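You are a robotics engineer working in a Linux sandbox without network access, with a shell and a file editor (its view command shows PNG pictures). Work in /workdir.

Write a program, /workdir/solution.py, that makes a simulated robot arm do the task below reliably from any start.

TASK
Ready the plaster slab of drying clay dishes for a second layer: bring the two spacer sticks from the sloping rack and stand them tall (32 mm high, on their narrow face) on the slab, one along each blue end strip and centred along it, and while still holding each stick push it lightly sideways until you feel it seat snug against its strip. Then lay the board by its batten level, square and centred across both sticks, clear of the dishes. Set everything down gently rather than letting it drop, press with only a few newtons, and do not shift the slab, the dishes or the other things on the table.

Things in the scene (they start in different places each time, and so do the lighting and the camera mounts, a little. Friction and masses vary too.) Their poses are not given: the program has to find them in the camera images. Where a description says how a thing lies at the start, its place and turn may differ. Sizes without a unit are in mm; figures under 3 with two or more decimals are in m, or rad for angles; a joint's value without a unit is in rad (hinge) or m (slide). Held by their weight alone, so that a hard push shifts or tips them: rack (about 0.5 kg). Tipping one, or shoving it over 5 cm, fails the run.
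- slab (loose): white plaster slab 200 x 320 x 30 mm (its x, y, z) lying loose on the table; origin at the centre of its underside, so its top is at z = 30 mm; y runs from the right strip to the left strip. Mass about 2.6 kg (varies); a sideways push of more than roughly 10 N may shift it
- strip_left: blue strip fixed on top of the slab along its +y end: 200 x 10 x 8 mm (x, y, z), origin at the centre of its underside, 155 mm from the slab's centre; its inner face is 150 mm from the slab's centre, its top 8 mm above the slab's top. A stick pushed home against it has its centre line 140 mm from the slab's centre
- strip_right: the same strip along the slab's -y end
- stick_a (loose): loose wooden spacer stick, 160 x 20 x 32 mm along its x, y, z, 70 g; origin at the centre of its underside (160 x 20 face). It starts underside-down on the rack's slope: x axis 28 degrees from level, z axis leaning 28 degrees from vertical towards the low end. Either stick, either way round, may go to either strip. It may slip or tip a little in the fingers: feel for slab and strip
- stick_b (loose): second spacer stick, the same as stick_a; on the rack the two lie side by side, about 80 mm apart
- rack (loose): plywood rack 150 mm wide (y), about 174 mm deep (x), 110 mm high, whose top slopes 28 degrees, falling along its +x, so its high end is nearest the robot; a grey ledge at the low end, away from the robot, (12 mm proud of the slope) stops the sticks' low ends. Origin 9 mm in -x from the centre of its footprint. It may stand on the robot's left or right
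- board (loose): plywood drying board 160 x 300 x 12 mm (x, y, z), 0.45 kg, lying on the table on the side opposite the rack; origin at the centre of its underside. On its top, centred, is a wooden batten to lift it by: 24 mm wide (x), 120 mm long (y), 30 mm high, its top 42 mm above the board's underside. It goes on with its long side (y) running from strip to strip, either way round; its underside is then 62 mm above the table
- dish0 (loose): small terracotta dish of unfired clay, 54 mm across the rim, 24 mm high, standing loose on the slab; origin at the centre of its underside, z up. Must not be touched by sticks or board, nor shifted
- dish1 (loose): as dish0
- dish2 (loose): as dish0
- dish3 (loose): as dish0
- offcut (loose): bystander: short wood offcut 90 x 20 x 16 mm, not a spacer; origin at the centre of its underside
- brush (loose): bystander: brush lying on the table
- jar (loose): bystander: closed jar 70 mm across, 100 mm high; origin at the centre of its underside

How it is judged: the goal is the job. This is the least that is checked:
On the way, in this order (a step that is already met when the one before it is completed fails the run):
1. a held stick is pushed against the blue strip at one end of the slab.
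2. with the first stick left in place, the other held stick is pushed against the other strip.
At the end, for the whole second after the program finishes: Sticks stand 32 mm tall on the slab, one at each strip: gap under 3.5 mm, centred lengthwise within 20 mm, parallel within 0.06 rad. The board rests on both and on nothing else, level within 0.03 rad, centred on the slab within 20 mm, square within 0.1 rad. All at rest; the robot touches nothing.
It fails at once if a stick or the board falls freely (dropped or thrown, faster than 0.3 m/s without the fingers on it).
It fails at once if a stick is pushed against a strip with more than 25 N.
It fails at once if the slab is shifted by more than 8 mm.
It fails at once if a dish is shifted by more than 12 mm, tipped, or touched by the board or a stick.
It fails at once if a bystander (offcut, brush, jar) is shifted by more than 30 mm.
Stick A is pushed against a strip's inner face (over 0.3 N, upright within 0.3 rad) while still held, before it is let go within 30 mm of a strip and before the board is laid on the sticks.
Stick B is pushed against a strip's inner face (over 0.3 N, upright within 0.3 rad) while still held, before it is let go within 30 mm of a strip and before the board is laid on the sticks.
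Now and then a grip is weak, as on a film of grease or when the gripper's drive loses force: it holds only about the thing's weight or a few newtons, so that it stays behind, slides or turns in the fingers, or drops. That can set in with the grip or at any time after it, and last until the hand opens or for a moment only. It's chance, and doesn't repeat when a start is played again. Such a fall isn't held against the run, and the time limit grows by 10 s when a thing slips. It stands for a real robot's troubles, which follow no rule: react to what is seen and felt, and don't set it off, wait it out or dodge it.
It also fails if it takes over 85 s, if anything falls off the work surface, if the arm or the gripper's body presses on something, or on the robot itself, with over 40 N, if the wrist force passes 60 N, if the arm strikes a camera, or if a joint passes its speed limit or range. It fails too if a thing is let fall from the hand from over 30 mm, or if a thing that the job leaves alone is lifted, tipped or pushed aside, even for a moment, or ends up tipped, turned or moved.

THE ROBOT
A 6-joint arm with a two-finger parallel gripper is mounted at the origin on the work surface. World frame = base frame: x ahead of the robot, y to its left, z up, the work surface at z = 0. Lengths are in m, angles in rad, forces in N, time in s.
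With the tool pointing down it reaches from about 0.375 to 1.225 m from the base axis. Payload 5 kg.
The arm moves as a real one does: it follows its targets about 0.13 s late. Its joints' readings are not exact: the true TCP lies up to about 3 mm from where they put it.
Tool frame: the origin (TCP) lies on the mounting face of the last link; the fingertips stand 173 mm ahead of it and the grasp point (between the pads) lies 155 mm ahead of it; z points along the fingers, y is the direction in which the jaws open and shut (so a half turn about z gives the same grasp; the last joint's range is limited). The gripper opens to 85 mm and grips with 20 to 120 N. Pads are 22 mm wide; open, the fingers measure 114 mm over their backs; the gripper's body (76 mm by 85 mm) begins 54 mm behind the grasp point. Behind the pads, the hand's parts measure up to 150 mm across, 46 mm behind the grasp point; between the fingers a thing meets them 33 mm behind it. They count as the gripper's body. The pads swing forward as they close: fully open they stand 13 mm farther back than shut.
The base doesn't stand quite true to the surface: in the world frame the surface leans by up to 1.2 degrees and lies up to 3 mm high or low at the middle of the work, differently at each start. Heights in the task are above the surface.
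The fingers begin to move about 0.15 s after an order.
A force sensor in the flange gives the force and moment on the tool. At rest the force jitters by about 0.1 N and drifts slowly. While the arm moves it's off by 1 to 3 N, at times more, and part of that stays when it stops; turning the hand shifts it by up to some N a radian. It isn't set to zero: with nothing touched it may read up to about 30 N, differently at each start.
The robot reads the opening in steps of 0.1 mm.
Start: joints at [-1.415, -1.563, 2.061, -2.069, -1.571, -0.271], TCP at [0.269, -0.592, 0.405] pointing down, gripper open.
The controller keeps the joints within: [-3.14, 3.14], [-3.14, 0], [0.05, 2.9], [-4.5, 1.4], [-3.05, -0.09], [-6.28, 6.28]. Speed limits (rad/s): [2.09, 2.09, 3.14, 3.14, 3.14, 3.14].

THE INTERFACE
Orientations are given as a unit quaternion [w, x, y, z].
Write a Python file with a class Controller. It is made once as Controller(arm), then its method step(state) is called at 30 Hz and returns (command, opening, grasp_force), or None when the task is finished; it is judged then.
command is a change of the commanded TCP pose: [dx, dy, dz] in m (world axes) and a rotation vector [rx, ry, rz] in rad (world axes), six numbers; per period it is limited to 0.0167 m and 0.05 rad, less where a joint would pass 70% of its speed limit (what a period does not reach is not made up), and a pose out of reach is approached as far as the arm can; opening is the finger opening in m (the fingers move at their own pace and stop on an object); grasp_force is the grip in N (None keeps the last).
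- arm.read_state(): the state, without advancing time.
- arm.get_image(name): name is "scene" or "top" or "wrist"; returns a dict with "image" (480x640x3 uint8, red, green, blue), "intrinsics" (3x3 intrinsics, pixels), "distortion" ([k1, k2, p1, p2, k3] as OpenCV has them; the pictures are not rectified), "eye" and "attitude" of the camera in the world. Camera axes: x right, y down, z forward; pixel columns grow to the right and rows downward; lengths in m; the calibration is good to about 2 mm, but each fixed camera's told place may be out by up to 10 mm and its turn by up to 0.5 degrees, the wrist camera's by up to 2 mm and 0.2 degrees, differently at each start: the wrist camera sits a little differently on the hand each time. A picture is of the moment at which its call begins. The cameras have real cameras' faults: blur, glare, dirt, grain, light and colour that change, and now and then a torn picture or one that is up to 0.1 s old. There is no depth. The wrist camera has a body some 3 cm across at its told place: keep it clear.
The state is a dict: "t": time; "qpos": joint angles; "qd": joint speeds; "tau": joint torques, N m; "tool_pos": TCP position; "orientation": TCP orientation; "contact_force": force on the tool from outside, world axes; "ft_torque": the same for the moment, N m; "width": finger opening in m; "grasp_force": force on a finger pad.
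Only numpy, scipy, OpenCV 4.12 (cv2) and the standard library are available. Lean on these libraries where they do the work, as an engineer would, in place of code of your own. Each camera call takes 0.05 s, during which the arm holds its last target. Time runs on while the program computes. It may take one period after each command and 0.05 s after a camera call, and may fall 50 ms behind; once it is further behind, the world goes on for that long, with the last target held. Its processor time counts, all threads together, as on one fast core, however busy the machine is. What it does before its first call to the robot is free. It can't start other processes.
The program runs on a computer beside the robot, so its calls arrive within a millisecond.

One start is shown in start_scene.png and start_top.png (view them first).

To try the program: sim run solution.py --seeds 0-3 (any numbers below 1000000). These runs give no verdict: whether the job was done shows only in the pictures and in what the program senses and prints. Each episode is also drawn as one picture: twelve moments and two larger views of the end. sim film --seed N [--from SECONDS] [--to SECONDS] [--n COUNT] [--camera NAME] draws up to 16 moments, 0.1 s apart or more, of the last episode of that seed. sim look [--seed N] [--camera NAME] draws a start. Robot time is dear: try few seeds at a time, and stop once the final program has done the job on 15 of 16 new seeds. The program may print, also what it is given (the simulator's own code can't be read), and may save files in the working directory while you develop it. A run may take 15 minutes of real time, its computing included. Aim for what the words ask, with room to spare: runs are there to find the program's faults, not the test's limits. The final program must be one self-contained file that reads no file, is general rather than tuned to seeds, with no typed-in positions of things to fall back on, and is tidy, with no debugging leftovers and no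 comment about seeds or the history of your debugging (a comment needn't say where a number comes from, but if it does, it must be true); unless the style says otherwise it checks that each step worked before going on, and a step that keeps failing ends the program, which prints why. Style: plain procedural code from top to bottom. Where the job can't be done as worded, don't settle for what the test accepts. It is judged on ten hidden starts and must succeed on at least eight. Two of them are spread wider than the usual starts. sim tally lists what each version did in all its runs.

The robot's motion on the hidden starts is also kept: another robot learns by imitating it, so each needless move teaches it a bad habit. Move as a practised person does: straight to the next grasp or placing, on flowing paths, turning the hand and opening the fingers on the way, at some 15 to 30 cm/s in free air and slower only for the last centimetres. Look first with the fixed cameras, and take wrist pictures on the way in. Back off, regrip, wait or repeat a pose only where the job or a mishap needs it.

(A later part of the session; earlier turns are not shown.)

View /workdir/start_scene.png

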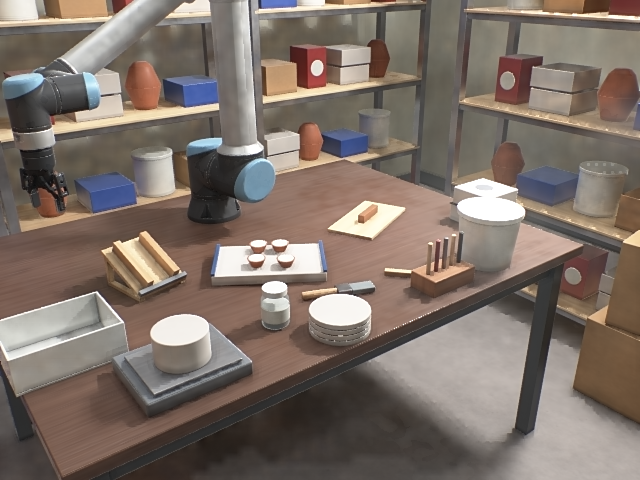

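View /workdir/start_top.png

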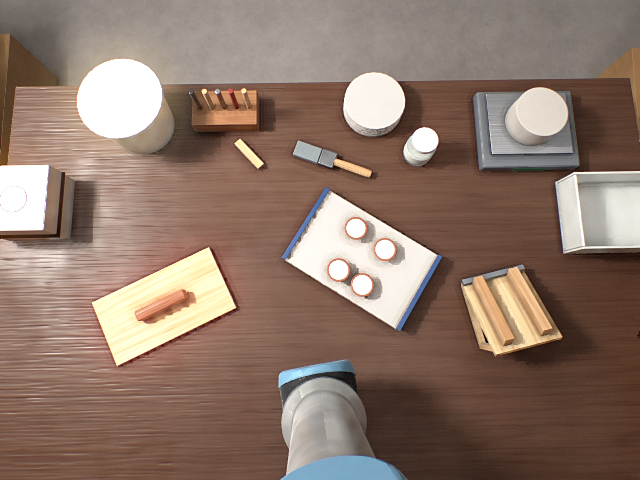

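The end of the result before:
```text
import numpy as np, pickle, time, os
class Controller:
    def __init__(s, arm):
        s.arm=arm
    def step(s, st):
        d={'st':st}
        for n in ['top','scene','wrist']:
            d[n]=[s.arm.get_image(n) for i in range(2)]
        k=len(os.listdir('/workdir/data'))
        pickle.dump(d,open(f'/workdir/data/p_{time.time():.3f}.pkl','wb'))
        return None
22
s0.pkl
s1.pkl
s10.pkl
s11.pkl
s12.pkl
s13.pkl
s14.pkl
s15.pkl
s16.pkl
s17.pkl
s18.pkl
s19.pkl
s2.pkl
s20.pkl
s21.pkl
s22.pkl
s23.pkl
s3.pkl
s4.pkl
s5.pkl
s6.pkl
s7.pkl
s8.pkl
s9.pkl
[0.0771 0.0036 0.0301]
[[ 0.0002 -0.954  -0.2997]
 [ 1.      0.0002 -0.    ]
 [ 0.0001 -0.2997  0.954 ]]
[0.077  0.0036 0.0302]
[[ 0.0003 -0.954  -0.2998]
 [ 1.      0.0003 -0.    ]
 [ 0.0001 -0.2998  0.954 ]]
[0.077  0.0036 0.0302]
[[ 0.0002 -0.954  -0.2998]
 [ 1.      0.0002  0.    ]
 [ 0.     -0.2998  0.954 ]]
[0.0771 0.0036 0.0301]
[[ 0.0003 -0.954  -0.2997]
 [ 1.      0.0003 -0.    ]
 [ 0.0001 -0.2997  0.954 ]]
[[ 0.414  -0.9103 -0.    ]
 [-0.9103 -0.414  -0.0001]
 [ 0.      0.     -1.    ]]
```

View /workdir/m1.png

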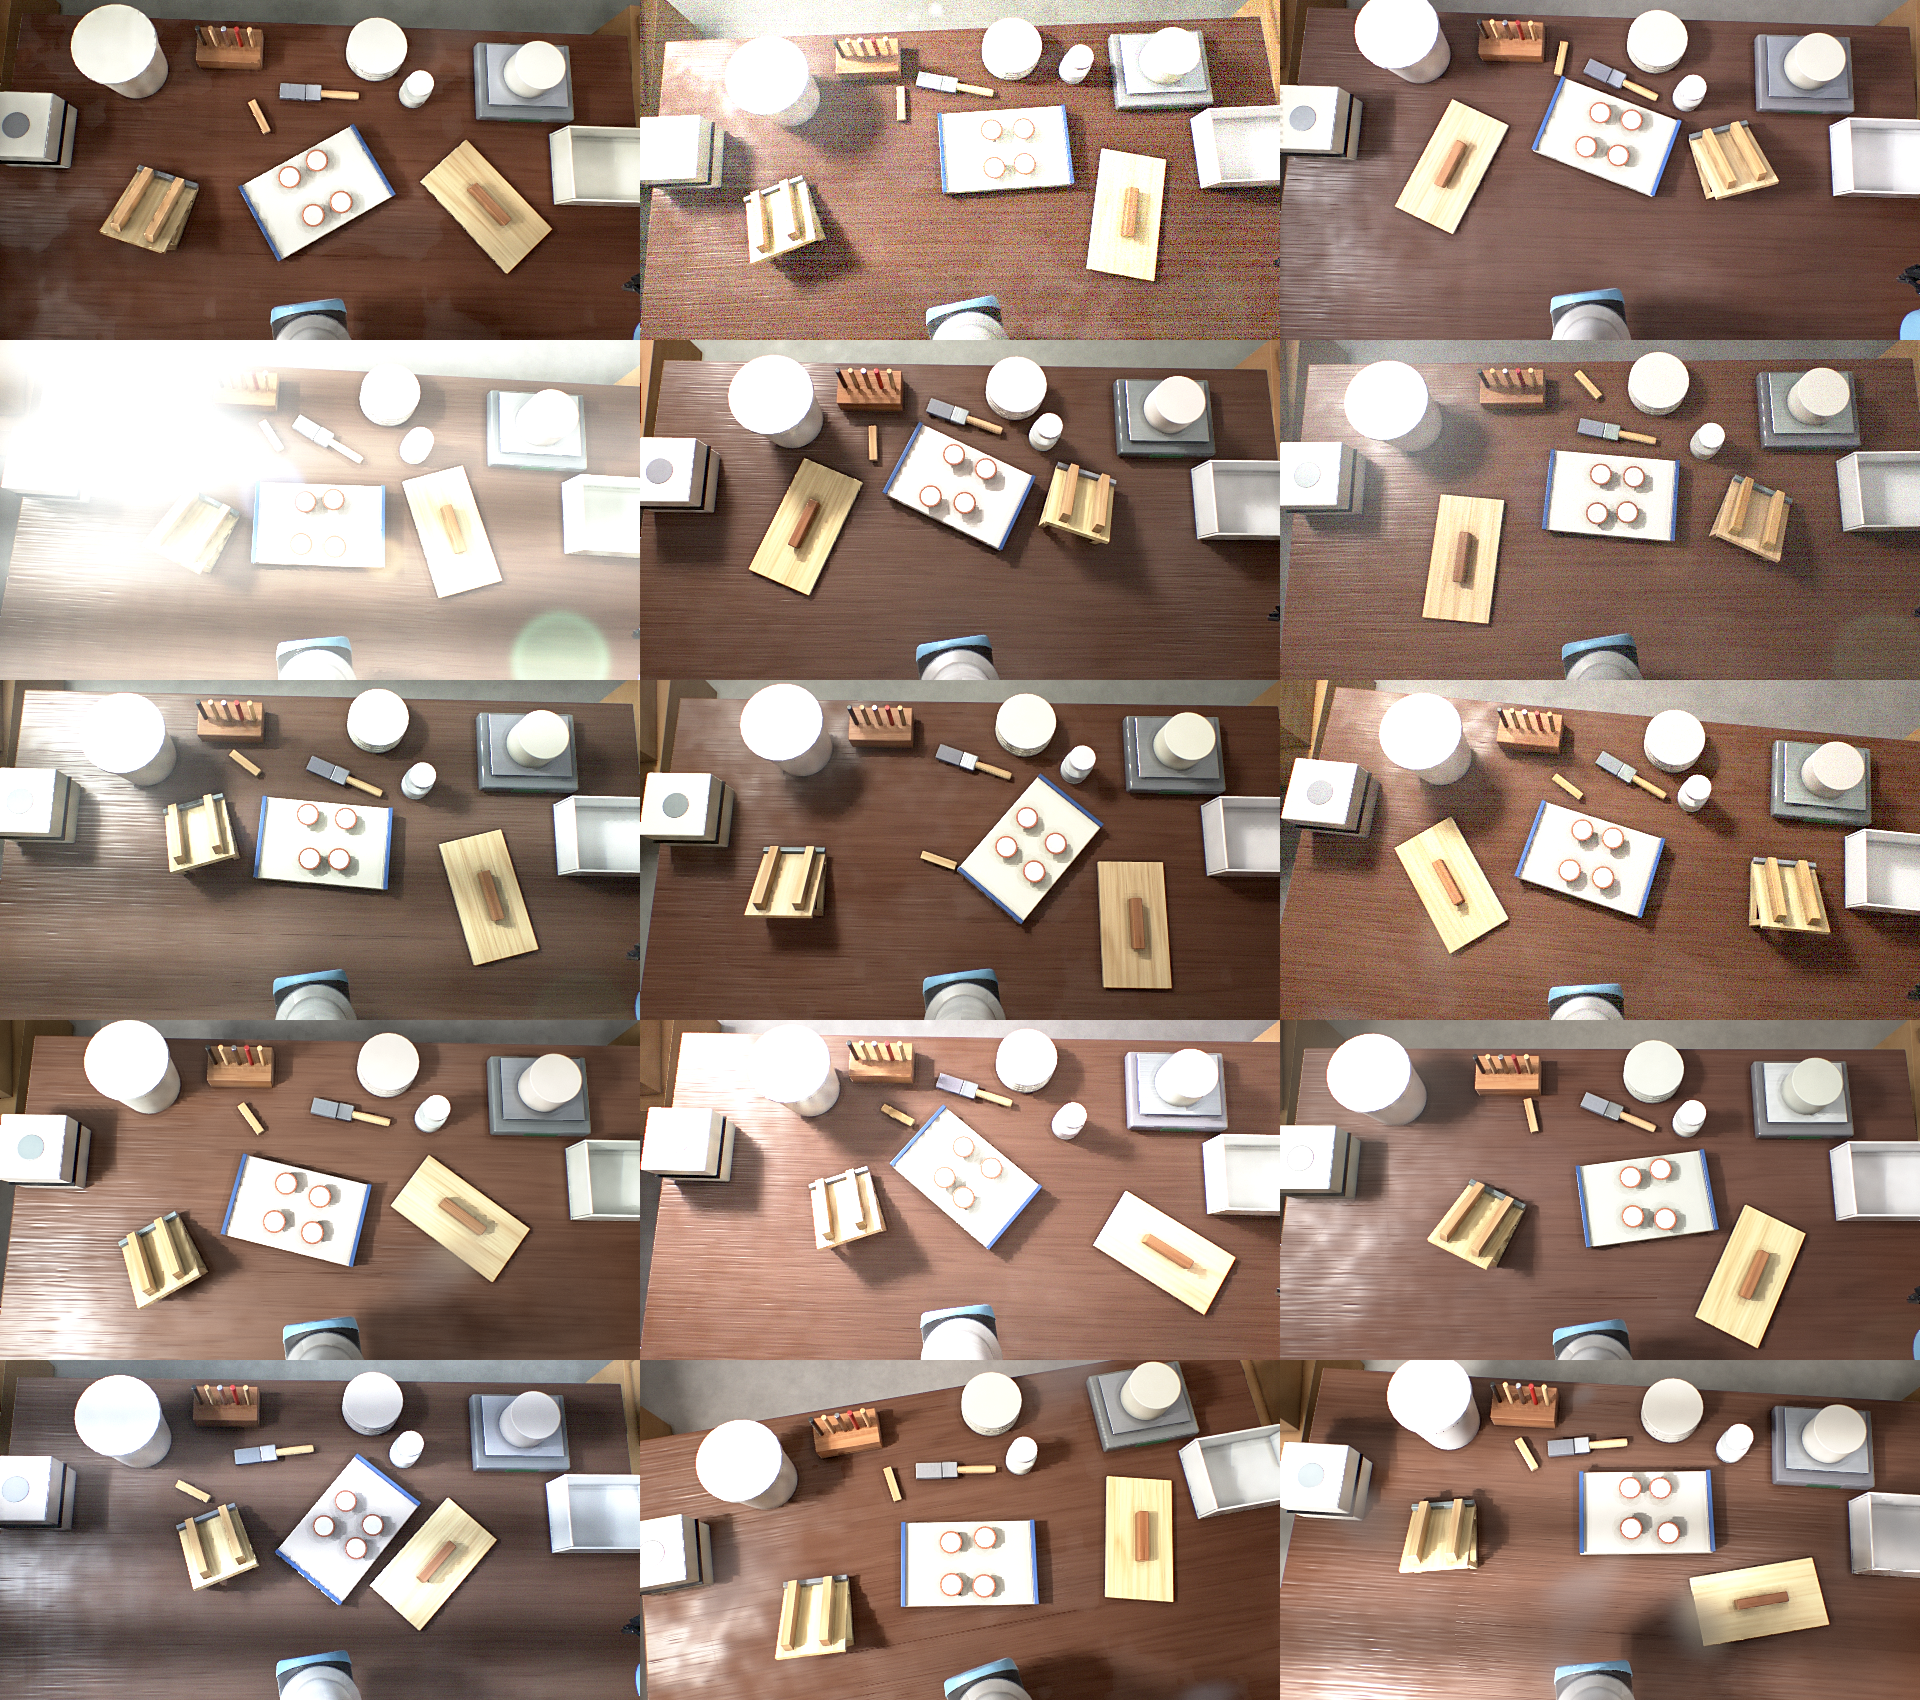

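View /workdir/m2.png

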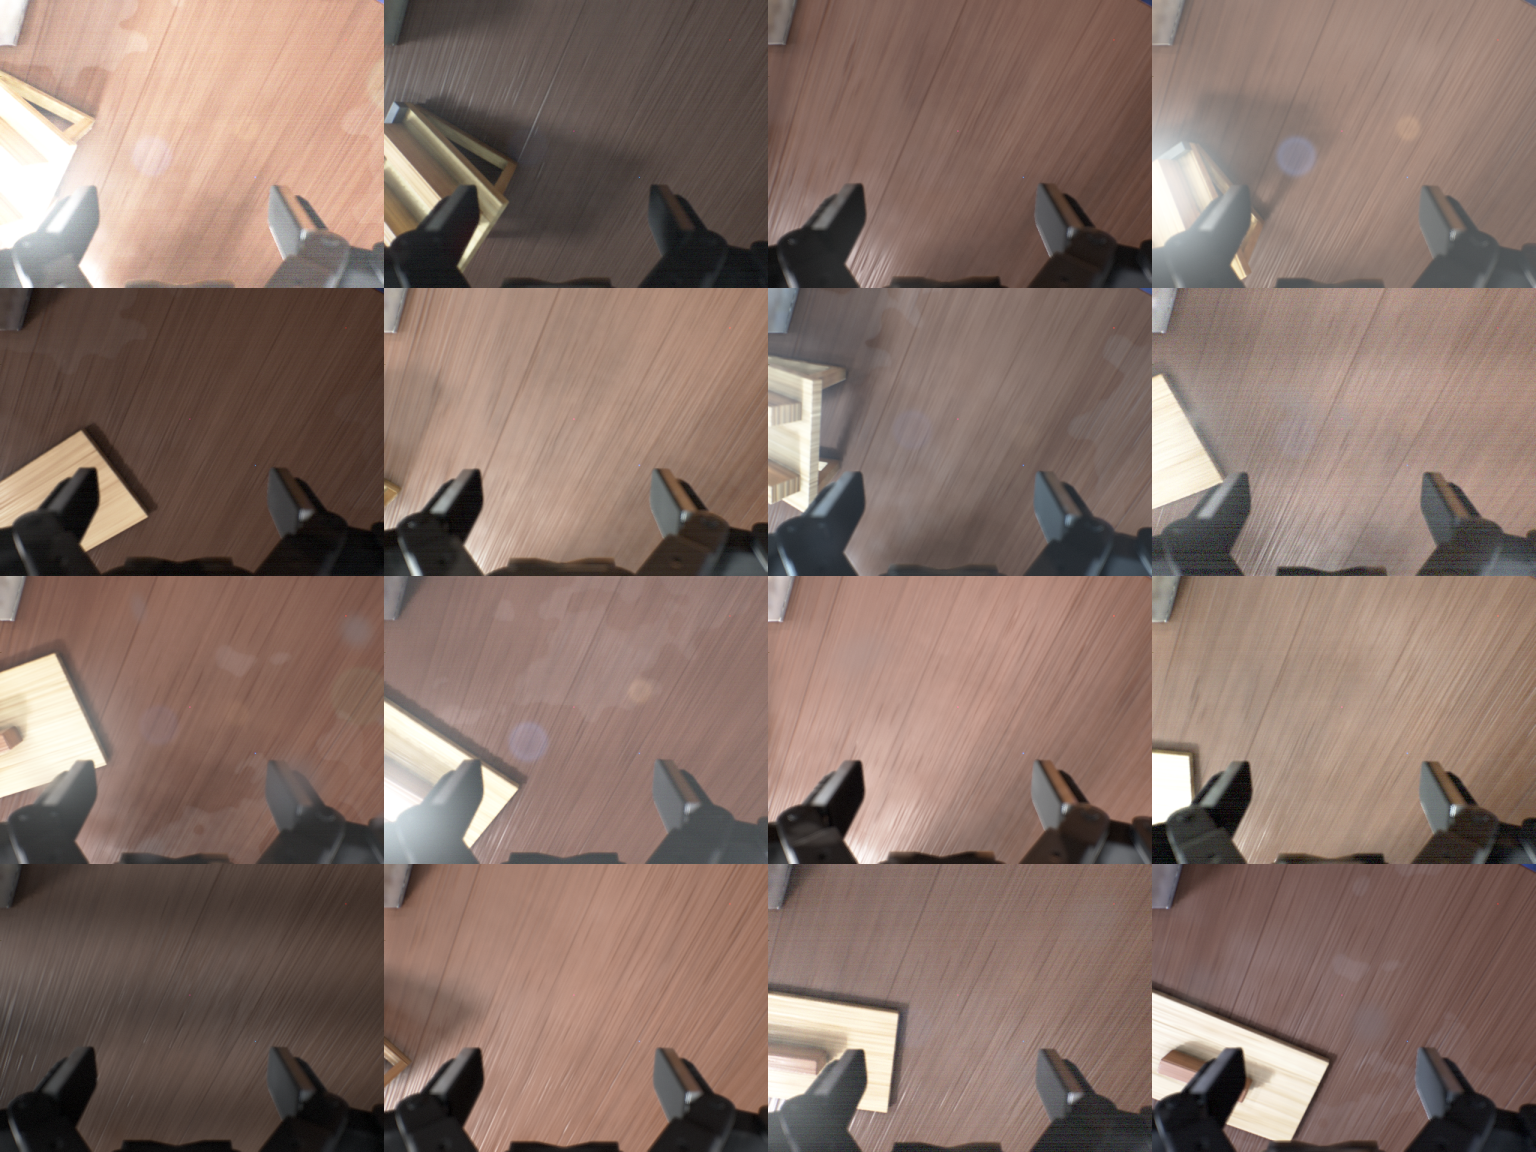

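```bash
cd /workdir; python3 -c "
import pickle,numpy as np,cv2
D=[pickle.load(open(f'data/s{i}.pkl','rb')) for i in range(24)]
ims=[d['scene'][0]['image'][:,:,::-1] for d in D]
cv2.imwrite('m1.png',np.vstack([np.hstack([im[120:380] for im in ims[k*3:k*3+3]]) for k in range(6)]))
def c(i,n,x,y,s=75): return cv2.resize(D[i][n][0]['image'][y-s:y+s,x-s:x+s,::-1],(600,600),interpolation=cv2.INTER_CUBIC)
cv2.imwrite('m2.png',np.vstack([np.hstack([c(0,'top',528,265),c(7,'top',535,290),c(15,'top',150,260)]),np.hstack([c(0,'scene',150,270),c(4,'scene',200,270),c(12,'scene',200,270)])]))
"
```

View /workdir/m1.png

View /workdir/m2.png

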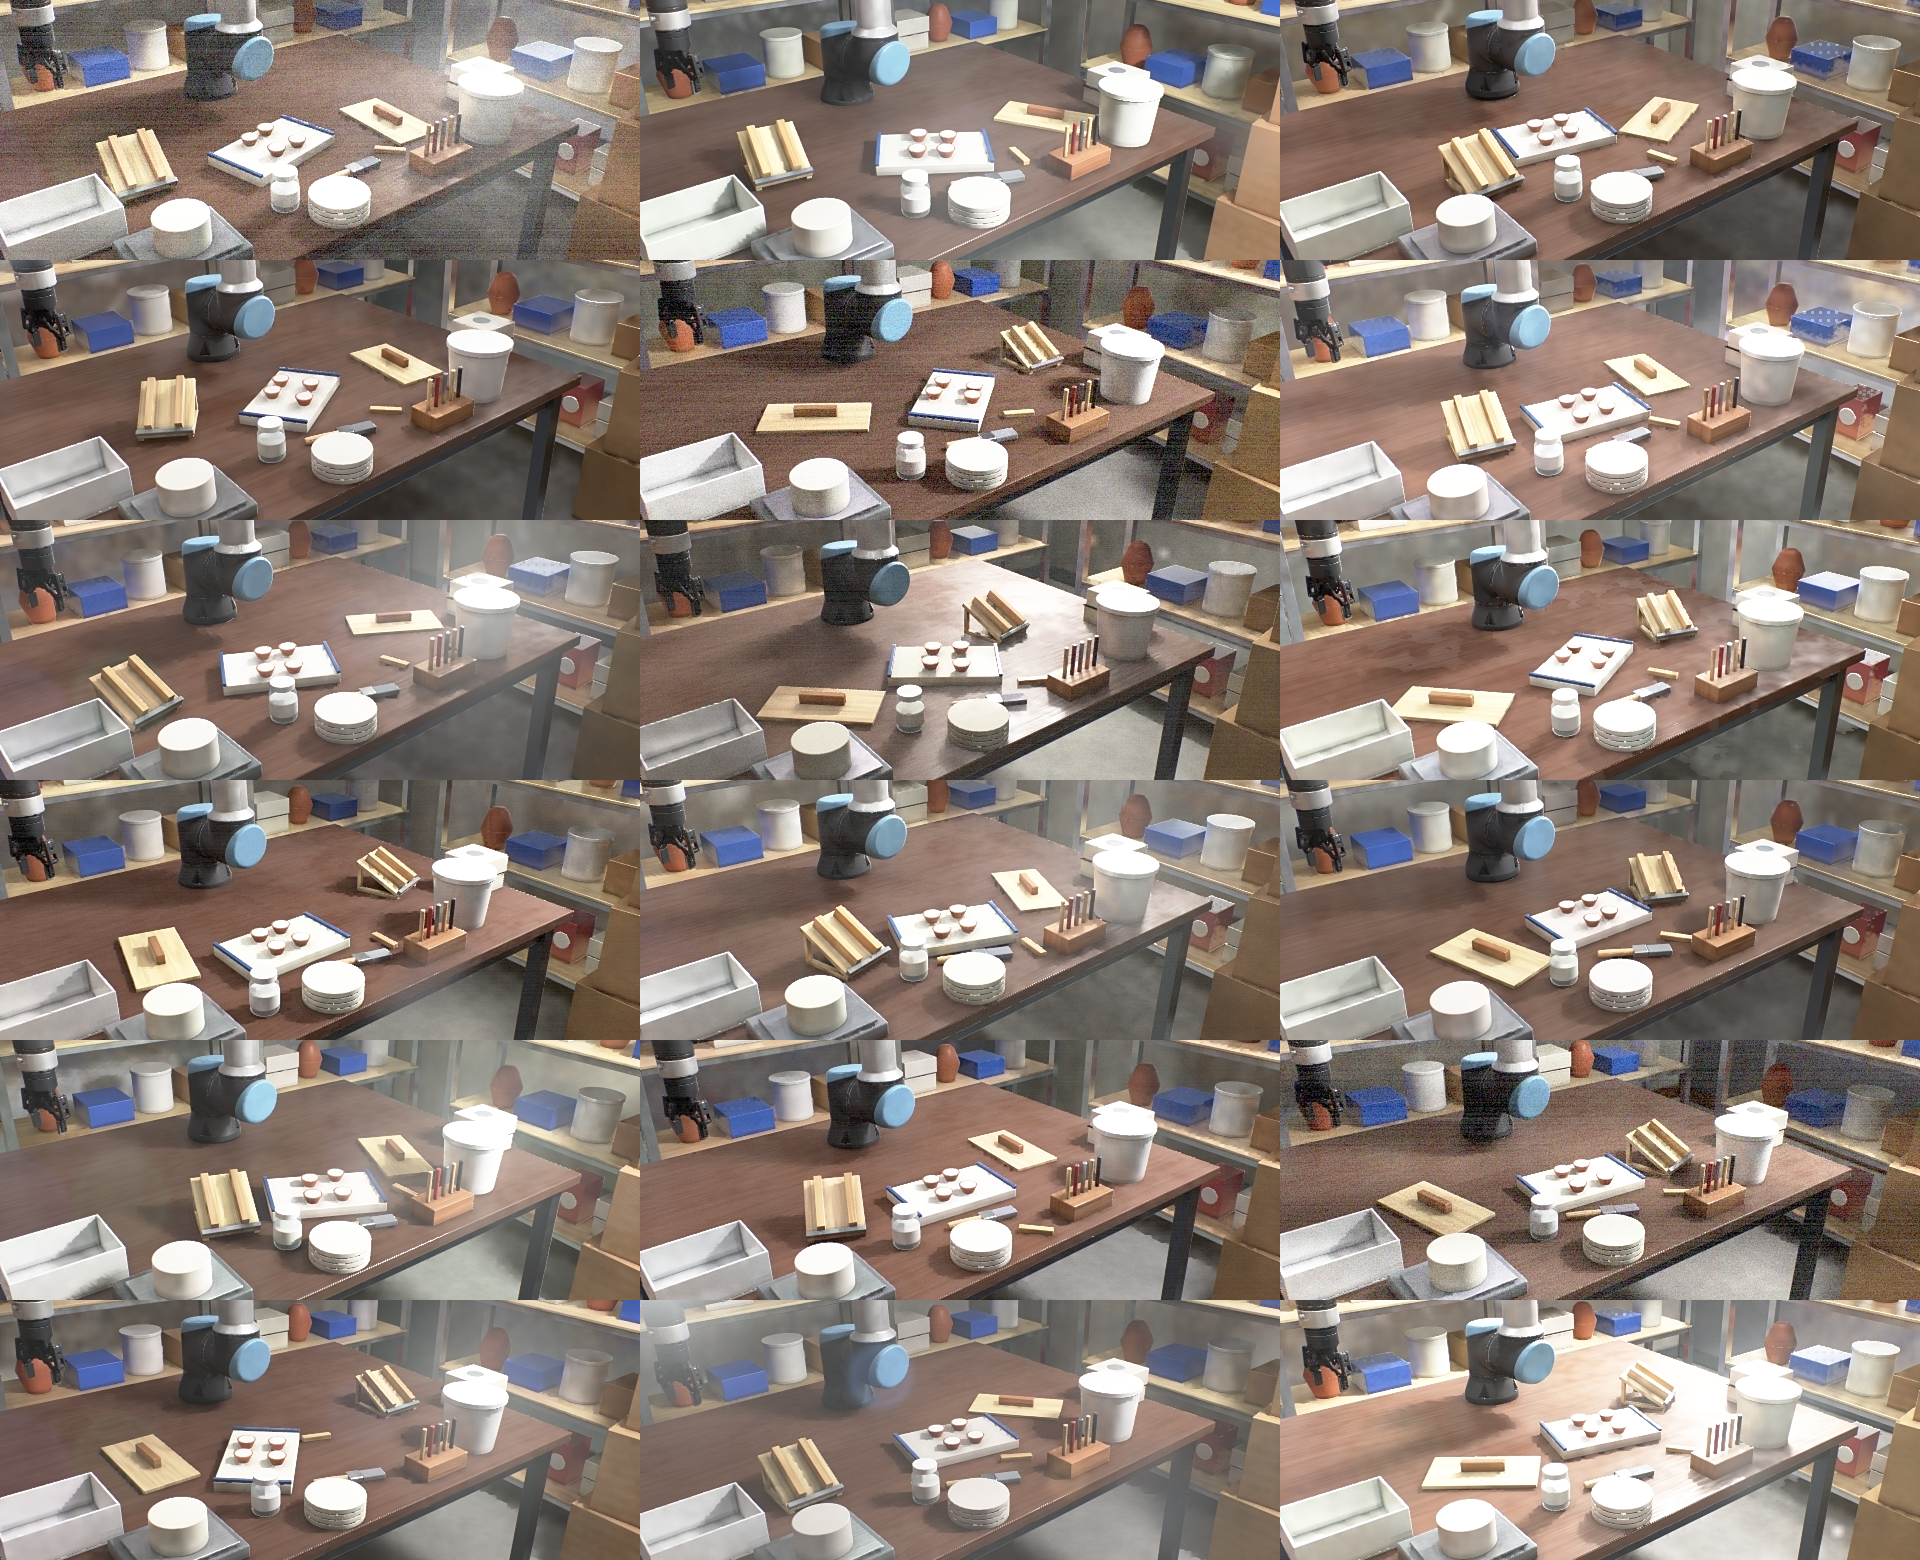

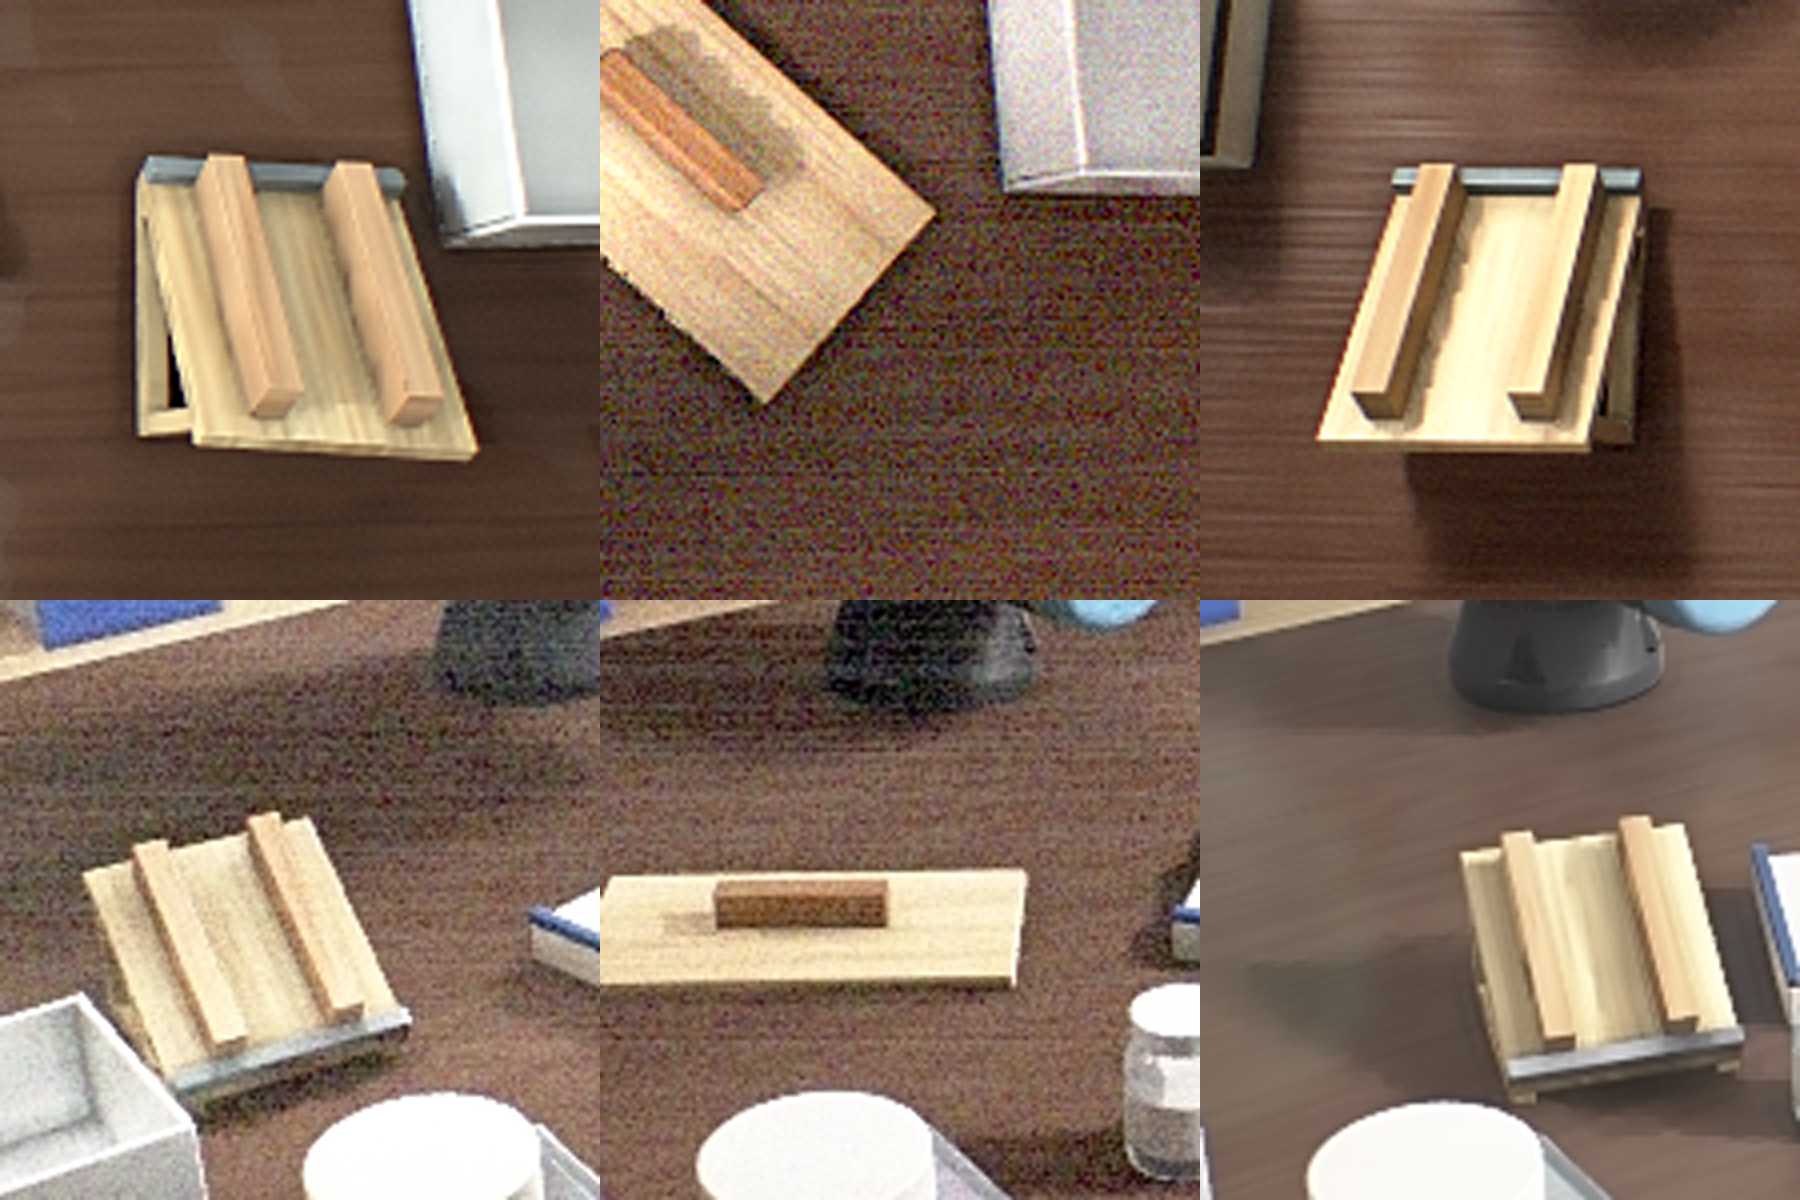

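```bash
cd /workdir; cat > g1.py <<'E'
import pickle,numpy as np,cv2,time
from scipy.spatial.transform import Rotation as Rot
cv2.setNumThreads(1)
def make_view(shot):
    img=shot['image']
    if np.any(shot['distortion']): img=cv2.undistort(img,shot['intrinsics'],shot['distortion'])
    return dict(img=img.astype(np.float32),K=shot['intrinsics'],eye=shot['eye'],R=Rot.from_quat(shot['attitude'],scalar_first=True).as_matrix())
def project(v,P):
    c=(P-v['eye'])@v['R']@v['K'].T
    return c[...,:2]/c[...,2:]
CELL=.004; X0,Y0=.12,-.92; NX,NY=260,460; M=44
def plan(v,img,z):
    H=v['K']@v['R'].T@np.column_stack([[0,CELL,0],[CELL,0,0],np.array([X0,Y0,z])-v['eye']])
    return cv2.warpPerspective(img,H,(NY,NX),flags=cv2.INTER_LINEAR|cv2.WARP_INVERSE_MAP,borderMode=cv2.BORDER_REPLICATE)
def grads(v,z,ch):
    p=plan(v,v['ch'][ch],z)
    gx=cv2.Sobel(p,-1,0,1)/8; gy=cv2.Sobel(p,-1,1,0)/8
    m=cv2.magnitude(gx,gy)
    n=m+1.0+1.0*cv2.blur(m,(15,15))
    return cv2.GaussianBlur(gx/n,(0,0),.9),cv2.GaussianBlur(gy/n,(0,0),.9)
def side(a,b,n,ch='light',sign=1):
    a,b=np.array(a),np.array(b); d=(b-a)[:2]; nn=sign*np.array([-d[1],d[0]])/np.linalg.norm(d)
    return [(a+(b-a)*(k+.5)/n,nn,ch) for k in range(n)]
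def rect(x0,x1,y0,y1,z0,z1,nx,ny,ch='light',sign=1):
    c=[(x0,y0,z0),(x1,y0,z1),(x1,y1,z1),(x0,y1,z0)]
    return sum([side(c[k],c[(k+1)%4],(nx,ny)[k%2],ch,sign) for k in range(4)],[])
T={'slab':(rect(-.1,.1,-.15,.15,.03,.03,7,10)+rect(-.1,.1,-.15,.15,.03,.03,7,0,'blue',-1),np.arange(-90,90,3)),
 'board':(rect(-.08,.08,-.15,.15,.012,.012,7,10)+rect(-.014,.014,-.06,.06,.03,.03,1,4,'light',-1),np.arange(-90,90,3)),
 'rack':(rect(-.074,.078,-.075,.075,.11,.029,8,8)+side((.078,-.075,.029),(.078,.075,.029),5,'blue',-1),np.arange(-60,61,4))}
def volume(v,name):
    pts,yaws=T[name]; G={}
    out=np.zeros((len(yaws),NX-2*M,NY-2*M),np.float32)
    for p,n,ch in pts:
        if (p[2],ch) not in G: G[p[2],ch]=grads(v,p[2],ch)
    for k,a in enumerate(np.radians(yaws)):
        r=np.array([[np.cos(a),-np.sin(a)],[np.sin(a),np.cos(a)]])
        for p,n,ch in pts:
            i,j=np.rint(r@p[:2]/CELL).astype(int)+M; nn=r@n
            for g,w in zip(G[p[2],ch],nn):
                cv2.scaleAdd(g[i:i+NX-2*M,j:j+NY-2*M],w/len(pts),out[k],out[k])
    return out,yaws
if __name__=='__main__':
  tiles=[];res={}
  for s in range(24):
    d=pickle.load(open(f'data/s{s}.pkl','rb')); t0=time.time()
    V=[make_view(d[n][0]) for n in ('top','scene')]
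    for v in V:
        b=cv2.GaussianBlur(v['img'],(0,0),1.0); v['ch']={'light':b[...,1].copy(),'blue':b[...,2]-(b[...,0]+b[...,1])/2}
    o=[d[n][0]['image'][:,:,::-1].copy() for n in ('top','scene')]; txt=''
    for name in T:
        (a,yaws),(b,_)=[volume(v,name) for v in V]
        bd=np.array([cv2.dilate(x,np.ones((13,13),np.uint8)) for x in b])
        S=a+bd
        k,i,j=np.unravel_index(S.argmax(),S.shape); best=S[k,i,j]
        S[:,max(i-15,0):i+15,max(j-15,0):j+15]=0
        k2,i2,j2=np.unravel_index(S.argmax(),S.shape)
        x,y=X0+(i+M)*CELL,Y0+(j+M)*CELL; res[s,name]=(x,y,np.radians(yaws[k]))
        txt+=f' | {name} {x:.3f} {y:+.3f} {yaws[k]:+3d} {a[k,i,j]:.2f} {bd[k,i,j]:.2f} 2nd {a[k2,i2,j2]:.2f} {bd[k2,i2,j2]:.2f}'
        P=np.array([p for p,_,_ in T[name][0]])@Rot.from_euler('z',yaws[k],degrees=True).as_matrix().T+[x,y,0]
        for v,im in zip(V,o):
            for u in project(v,P): cv2.circle(im,tuple(np.rint(u).astype(int)),2,{'slab':(0,0,255),'board':(0,160,0),'rack':(255,0,255)}[name],-1)
    print(s,f'{time.time()-t0:.2f}',txt); tiles.append(o[0][100:400])
  pickle.dump(res,open('res.pkl','wb'))
  cv2.imwrite('m1.png',cv2.resize(np.vstack([np.hstack(tiles[k*4:k*4+4]) for k in range(6)]),None,fx=.75,fy=.75,interpolation=cv2.INTER_AREA))
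E
python3 g1.py
```

View /workdir/m1.png

```text
0 0.86  | slab 0.532 -0.084 +15 0.59 0.25 2nd 0.45 0.23 | board 0.580 +0.324 +87 0.64 0.14 2nd 0.30 0.38 | rack 0.444 -0.448  -4 0.46 0.44 2nd 0.46 0.18
1 0.50  | slab 0.560 -0.024 -33 0.60 0.50 2nd 0.28 0.42 | board 0.568 +0.420 -63 0.57 0.40 2nd 0.41 0.34 | rack 0.372 -0.408  -8 0.48 0.45 2nd 0.30 0.31
2 0.50  | slab 0.472 -0.056  -9 0.63 0.52 2nd 0.43 0.19 | board 0.556 +0.296 +27 0.57 0.59 2nd 0.40 0.36 | rack 0.552 -0.340  +4 0.46 0.40 2nd 0.40 0.29
3 0.48  | slab 0.520 -0.012 +36 0.61 0.55 2nd 0.44 0.38 | board 0.512 +0.412 +84 0.60 0.52 2nd 0.32 0.43 | rack 0.400 -0.344 -32 0.46 0.45 2nd 0.41 0.29
4 0.49  | slab 0.536 +0.068 +42 0.60 0.59 2nd 0.25 0.38 | board 0.388 -0.308 -33 0.62 0.56 2nd 0.42 0.34 | rack 0.428 +0.476  +0 0.46 0.26 2nd 0.33 0.37
5 0.48  | slab 0.568 +0.000  -9 0.63 0.48 2nd 0.25 0.37 | board 0.452 +0.336 +78 0.63 0.52 2nd 0.31 0.48 | rack 0.500 -0.300 -12 0.51 0.47 2nd 0.45 0.23
6 0.55  | slab 0.524 -0.080 -27 0.61 0.50 2nd 0.44 0.35 | board 0.492 +0.424 -30 0.53 0.42 2nd 0.42 0.27 | rack 0.452 -0.468 +16 0.45 0.38 2nd 0.42 0.28
7 0.63  | slab 0.544 +0.020 -36 0.62 0.44 2nd 0.39 0.41 | board 0.520 -0.364 -42 0.52 0.53 2nd 0.44 0.27 | rack 0.556 -0.296 +44 0.44 0.22 2nd 0.45 0.12
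8 0.61  | slab 0.504 +0.016 +30 0.62 0.30 2nd 0.39 0.16 | board 0.484 -0.400 -48 0.59 0.45 2nd 0.37 0.39 | rack 0.440 +0.400 -16 0.48 0.37 2nd 0.35 0.31
9 0.57  | slab 0.616 -0.084  +0 0.58 0.44 2nd 0.24 0.36 | board 0.444 -0.372 +78 0.55 0.57 2nd 0.38 0.33 | rack 0.460 +0.456 +20 0.42 0.21 2nd 0.12 0.44
10 0.49  | slab 0.620 +0.000 -21 0.58 0.46 2nd 0.38 0.19 | board 0.540 +0.384 +66 0.63 0.54 2nd 0.38 0.25 | rack 0.556 -0.300 +16 0.49 0.39 2nd 0.39 0.22
11 0.48  | slab 0.512 +0.040  +3 0.45 0.41 2nd 0.17 0.41 | board 0.520 -0.284 -72 0.53 0.56 2nd 0.26 0.34 | rack 0.464 +0.340 -24 0.31 0.42 2nd 0.20 0.28
12 0.48  | slab 0.616 +0.028 -24 0.57 0.42 2nd 0.21 0.36 | board 0.520 +0.396 +66 0.55 0.44 2nd 0.19 0.52 | rack 0.560 -0.256 -20 0.50 0.40 2nd 0.28 0.28
13 0.50  | slab 0.592 +0.008  -6 0.63 0.43 2nd 0.28 0.27 | board 0.444 +0.372 +84 0.60 0.56 2nd 0.45 0.33 | rack 0.520 -0.324 -24 0.47 0.47 2nd 0.43 0.08
14 0.48  | slab 0.552 +0.020  -3 0.60 0.48 2nd 0.43 0.37 | board 0.436 -0.380 -75 0.56 0.50 2nd 0.38 0.25 | rack 0.552 +0.312 +20 0.44 0.25 2nd 0.32 0.28
15 0.47  | slab 0.552 -0.124 +51 0.62 0.54 2nd 0.14 0.44 | board 0.372 -0.368 -90 0.52 0.58 2nd 0.29 0.54 | rack 0.444 +0.452  +0 0.48 0.24 2nd 0.31 0.36
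16 0.58  | slab 0.540 +0.052 -12 0.59 0.45 2nd 0.34 0.45 | board 0.448 +0.388 -54 0.62 0.54 2nd 0.37 0.34 | rack 0.484 -0.420  +0 0.47 0.43 2nd 0.43 0.24
17 0.55  | slab 0.488 +0.108 -12 0.58 0.51 2nd 0.24 0.32 | board 0.480 -0.284 -36 0.57 0.53 2nd 0.39 0.28 | rack 0.360 +0.416 +32 0.42 0.22 2nd 0.43 0.11
18 0.55  | slab 0.568 +0.032 -39 0.57 0.53 2nd 0.26 0.30 | board 0.400 -0.444 -33 0.60 0.45 2nd 0.38 0.35 | rack 0.472 +0.312 +20 0.46 0.19 2nd 0.32 0.18
19 0.51  | slab 0.552 -0.088  +9 0.56 0.55 2nd 0.33 0.37 | board 0.368 -0.332 +63 0.56 0.61 2nd 0.38 0.27 | rack 0.476 +0.312 -24 0.46 0.40 2nd 0.35 0.38
20 0.54  | slab 0.548 -0.064 +51 0.62 0.35 2nd 0.36 0.23 | board 0.464 -0.280 +48 0.59 0.57 2nd 0.41 0.31 | rack 0.488 +0.248 +24 0.49 0.23 2nd 0.40 0.29
21 0.47  | slab 0.492 +0.016  -9 0.59 0.50 2nd 0.45 0.38 | board 0.480 -0.404 +75 0.61 0.51 2nd 0.25 0.52 | rack 0.424 +0.392  -4 0.43 0.33 2nd 0.26 0.47
22 0.56  | slab 0.600 -0.072  +3 0.61 0.39 2nd 0.44 0.42 | board 0.404 -0.348 +12 0.64 0.56 2nd 0.35 0.27 | rack 0.420 -0.400 +12 0.37 0.30 2nd 0.36 0.26
23 0.48  | slab 0.564 -0.112 +57 0.64 0.47 2nd 0.33 0.23 | board 0.444 +0.364 -15 0.62 0.56 2nd 0.43 0.18 | rack 0.400 -0.336 -12 0.47 0.48 2nd 0.39 0.31
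```

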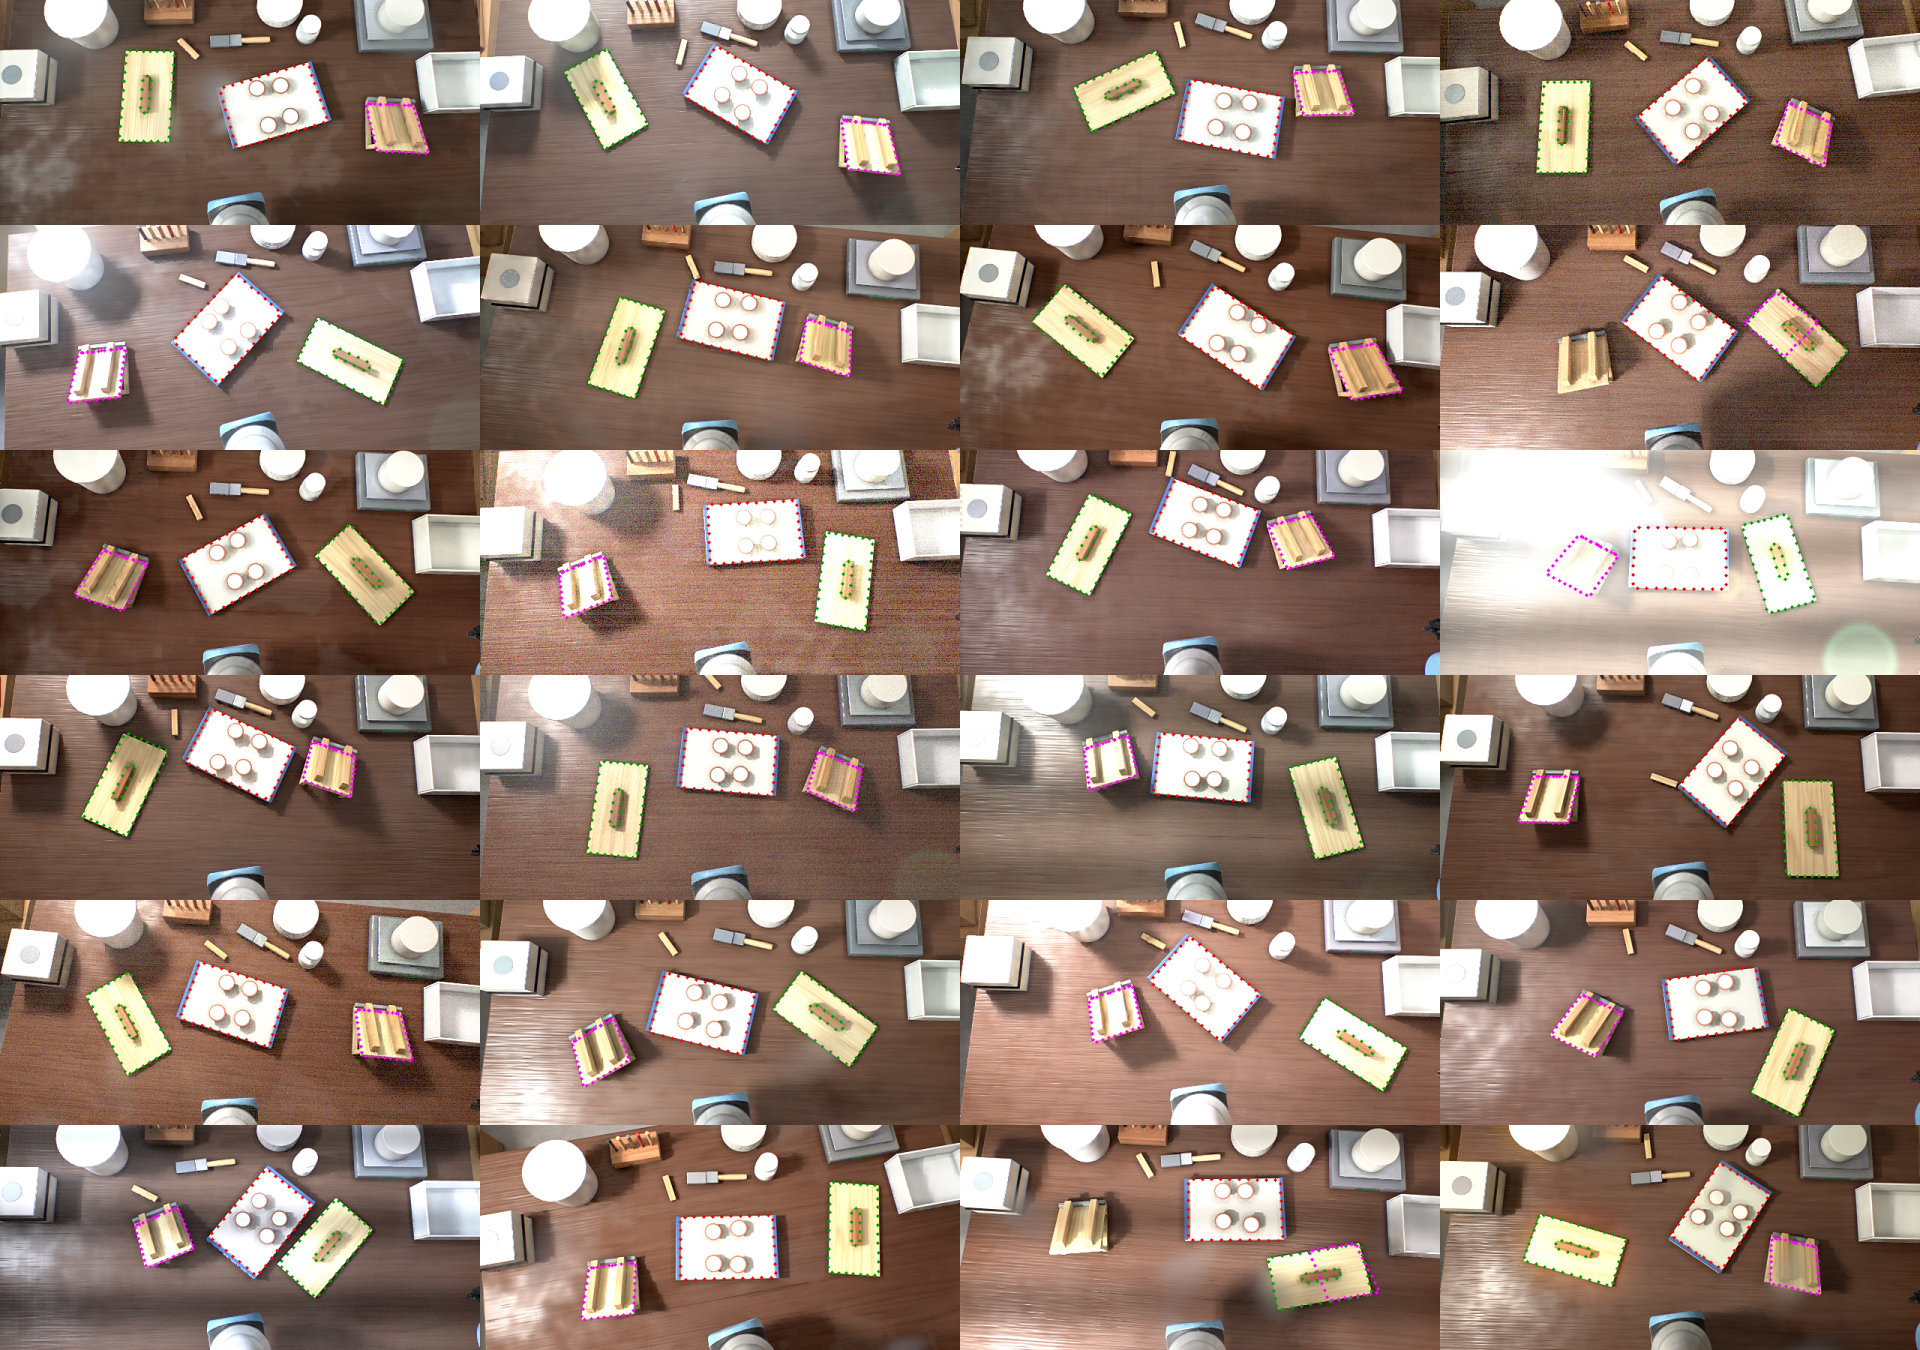

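```bash
cd /workdir; mkdir -p logs; cat > tour.py <<'E'
import sys; sys.path.insert(0,'/workdir')
from g1 import *
DT=1/30
def rz(a): return Rot.from_euler('z',a).as_matrix()
def ry(a): return Rot.from_euler('y',a).as_matrix()
DOWN=np.diag([1.,-1,-1])
def ramp(t,T):
    u=min(max(t/T,0),1); return T*(u**3-u**4/2)+max(t-T,0)
class Controller:
    def __init__(s,arm): s.arm=arm; s.g=None; s.log=[]; s.shots=[]
    def step(s,st):
        s.st=st
        if s.g is None:
            s.R=Rot.from_quat(st['orientation'],scalar_first=True).as_matrix(); s.p=st['tool_pos']+s.R[:,2]*.155; s.g=s.job()
        c=next(s.g,None); s.log.append((st,s.p.copy(),s.R.copy()))
        if c is None: pickle.dump((s.log,s.shots,s.found),open(f'/workdir/logs/tour_{time.time():.2f}.pkl','wb'))
        return c
    def snap(s,tag,n='wrist'):
        st=s.arm.read_state(); im=s.arm.get_image(n); s.shots.append((tag,st,im)); return im
    def move(s,p,R,v=.25,tag=None,every=9,op=.06):
        p0,R0=s.p,s.R; w=Rot.from_matrix(R@R0.T).as_rotvec(); Tc=max(np.linalg.norm(p-p0)/v,np.linalg.norm(w)/.9,.1)
        for k in range(1,int((Tc+.5)/DT)+2):
            u=(ramp(k*DT,.5)-ramp(k*DT-Tc,.5))/Tc
            pn=p0+u*(p-p0); Rn=Rot.from_rotvec(u*w).as_matrix()@R0
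            d=np.r_[pn-Rn[:,2]*.155-s.p+s.R[:,2]*.155,Rot.from_matrix(Rn@s.R.T).as_rotvec()]; s.p,s.R=pn,Rn
            if tag and k%every==0 and (1-u)*np.linalg.norm(p-p0)<.25: s.snap(tag)
            yield d,op,None
    def wait(s,n):
        for _ in range(n): yield np.zeros(6),.06,None
    def job(s):
        V=[make_view(s.snap(n,n)) for n in ('top','scene')]; F={}
        for v in V:
            b=cv2.GaussianBlur(v['img'],(0,0),1.0); v['ch']={'light':b[...,1].copy(),'blue':b[...,2]-(b[...,0]+b[...,1])/2}
        for name in T:
            (a,yaws),(b,_)=[volume(v,name) for v in V]
            S=a+np.array([cv2.dilate(x,np.ones((13,13),np.uint8)) for x in b])
            for (x,y,_) in F.values():
                i,j=int((x-X0)/CELL)-M,int((y-Y0)/CELL)-M; S[:,max(i-40,0):i+40,max(j-40,0):j+40]=0
            k,i,j=np.unravel_index(S.argmax(),S.shape); F[name]=(X0+(i+M)*CELL,Y0+(j+M)*CELL,np.radians(yaws[k]))
        s.found=F; print(F)
        x,y,a=F['rack']; Rr=rz(a)@ry(np.radians(28)); c=np.array([x,y,.07])+Rr@[0,.04,.03]
        yield from s.move(c+Rr[:,2]*.15,Rr@DOWN,tag='rack_m'); yield from s.wait(12); s.snap('rack_r'); s.snap('rack_r')
        yield from s.move(c+Rr[:,2]*.05,Rr@DOWN,v=.12,tag='rack_m'); yield from s.wait(12); s.snap('rack_r')
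        yield from s.move(c+Rr[:,2]*.05+[0,0,.06],rz(a)@DOWN); yield from s.wait(12); s.snap('rack_r')
        x,y,a=F['slab']; c=np.array([x,y,.17])+rz(a)@[0,.14,0]
        yield from s.move(c,rz(a)@DOWN,tag='slab_m'); yield from s.wait(12); s.snap('slab_r')
        yield from s.move(c-[0,0,.06],rz(a)@DOWN,v=.1,tag='slab_m'); yield from s.wait(12); s.snap('slab_r')
        yield from s.move(c-[0,0,.07],rz(a)@DOWN,v=.005); yield from s.wait(20)
        yield from s.move(c-[0,0,.07]+rz(a)@[0,.008,0],rz(a)@DOWN,v=.005); yield from s.wait(20)
        yield from s.move(c,rz(a)@DOWN)
        x,y,a=F['board']; a=a%np.pi-np.pi/2
        yield from s.move(np.array([x,y,.17]),rz(a)@DOWN,tag='board_m'); yield from s.wait(12); s.snap('board_r')
        yield from s.move(np.array([x,y,.09]),rz(a)@DOWN,v=.1,tag='board_m'); yield from s.wait(12); s.snap('board_r')
E
sim run tour.py --seeds 0; sim run tour.py --seeds 5; ls logs pics
```

```text
seed 0: ran (23.82 s, 0.48 s of it while the program computed)
  peaks (forces smoothed over 0.04 s; joint_speed as a share of its limit): {'wrist_N': 2.24, 'joint_speed': 0.23}
  printed:
    {'slab': (np.float64(0.532), np.float64(-0.08400000000000007), np.float64(0.2617993877991494)), 'board': (np.float64(0.5800000000000001), np.float64(0.32399999999999995), np.float64(1.5184364492350666)), 'rack': (np.float64(0.444), np.float64(-0.448), np.float64(-0.06981317007977318))}
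seed 0 drawn, picture: /workdir/pics/film_25_0.png
1 run
seed 5: ran (27.32 s, 0.49 s of it while the program computed)
  peaks (forces smoothed over 0.04 s; joint_speed as a share of its limit): {'wrist_N': 2.0, 'joint_speed': 0.32}
  printed:
    {'slab': (np.float64(0.536), np.float64(0.06799999999999995), np.float64(0.7330382858376184)), 'board': (np.float64(0.388), np.float64(-0.30800000000000005), np.float64(-0.5759586531581288)), 'rack': (np.float64(0.428), np.float64(0.4760000000000001), np.float64(0.0))}
seed 5 drawn, picture: /workdir/pics/film_26_5.png
1 run
logs:
tour_1799214387.08.pkl
tour_1799214415.87.pkl

pics:
film_25_0.png
film_26_5.png
look_1.png
look_10.png
look_2.png
look_3.png
look_4.png
look_5.png
look_6.png
look_7.png
look_8.png
look_9.png
```

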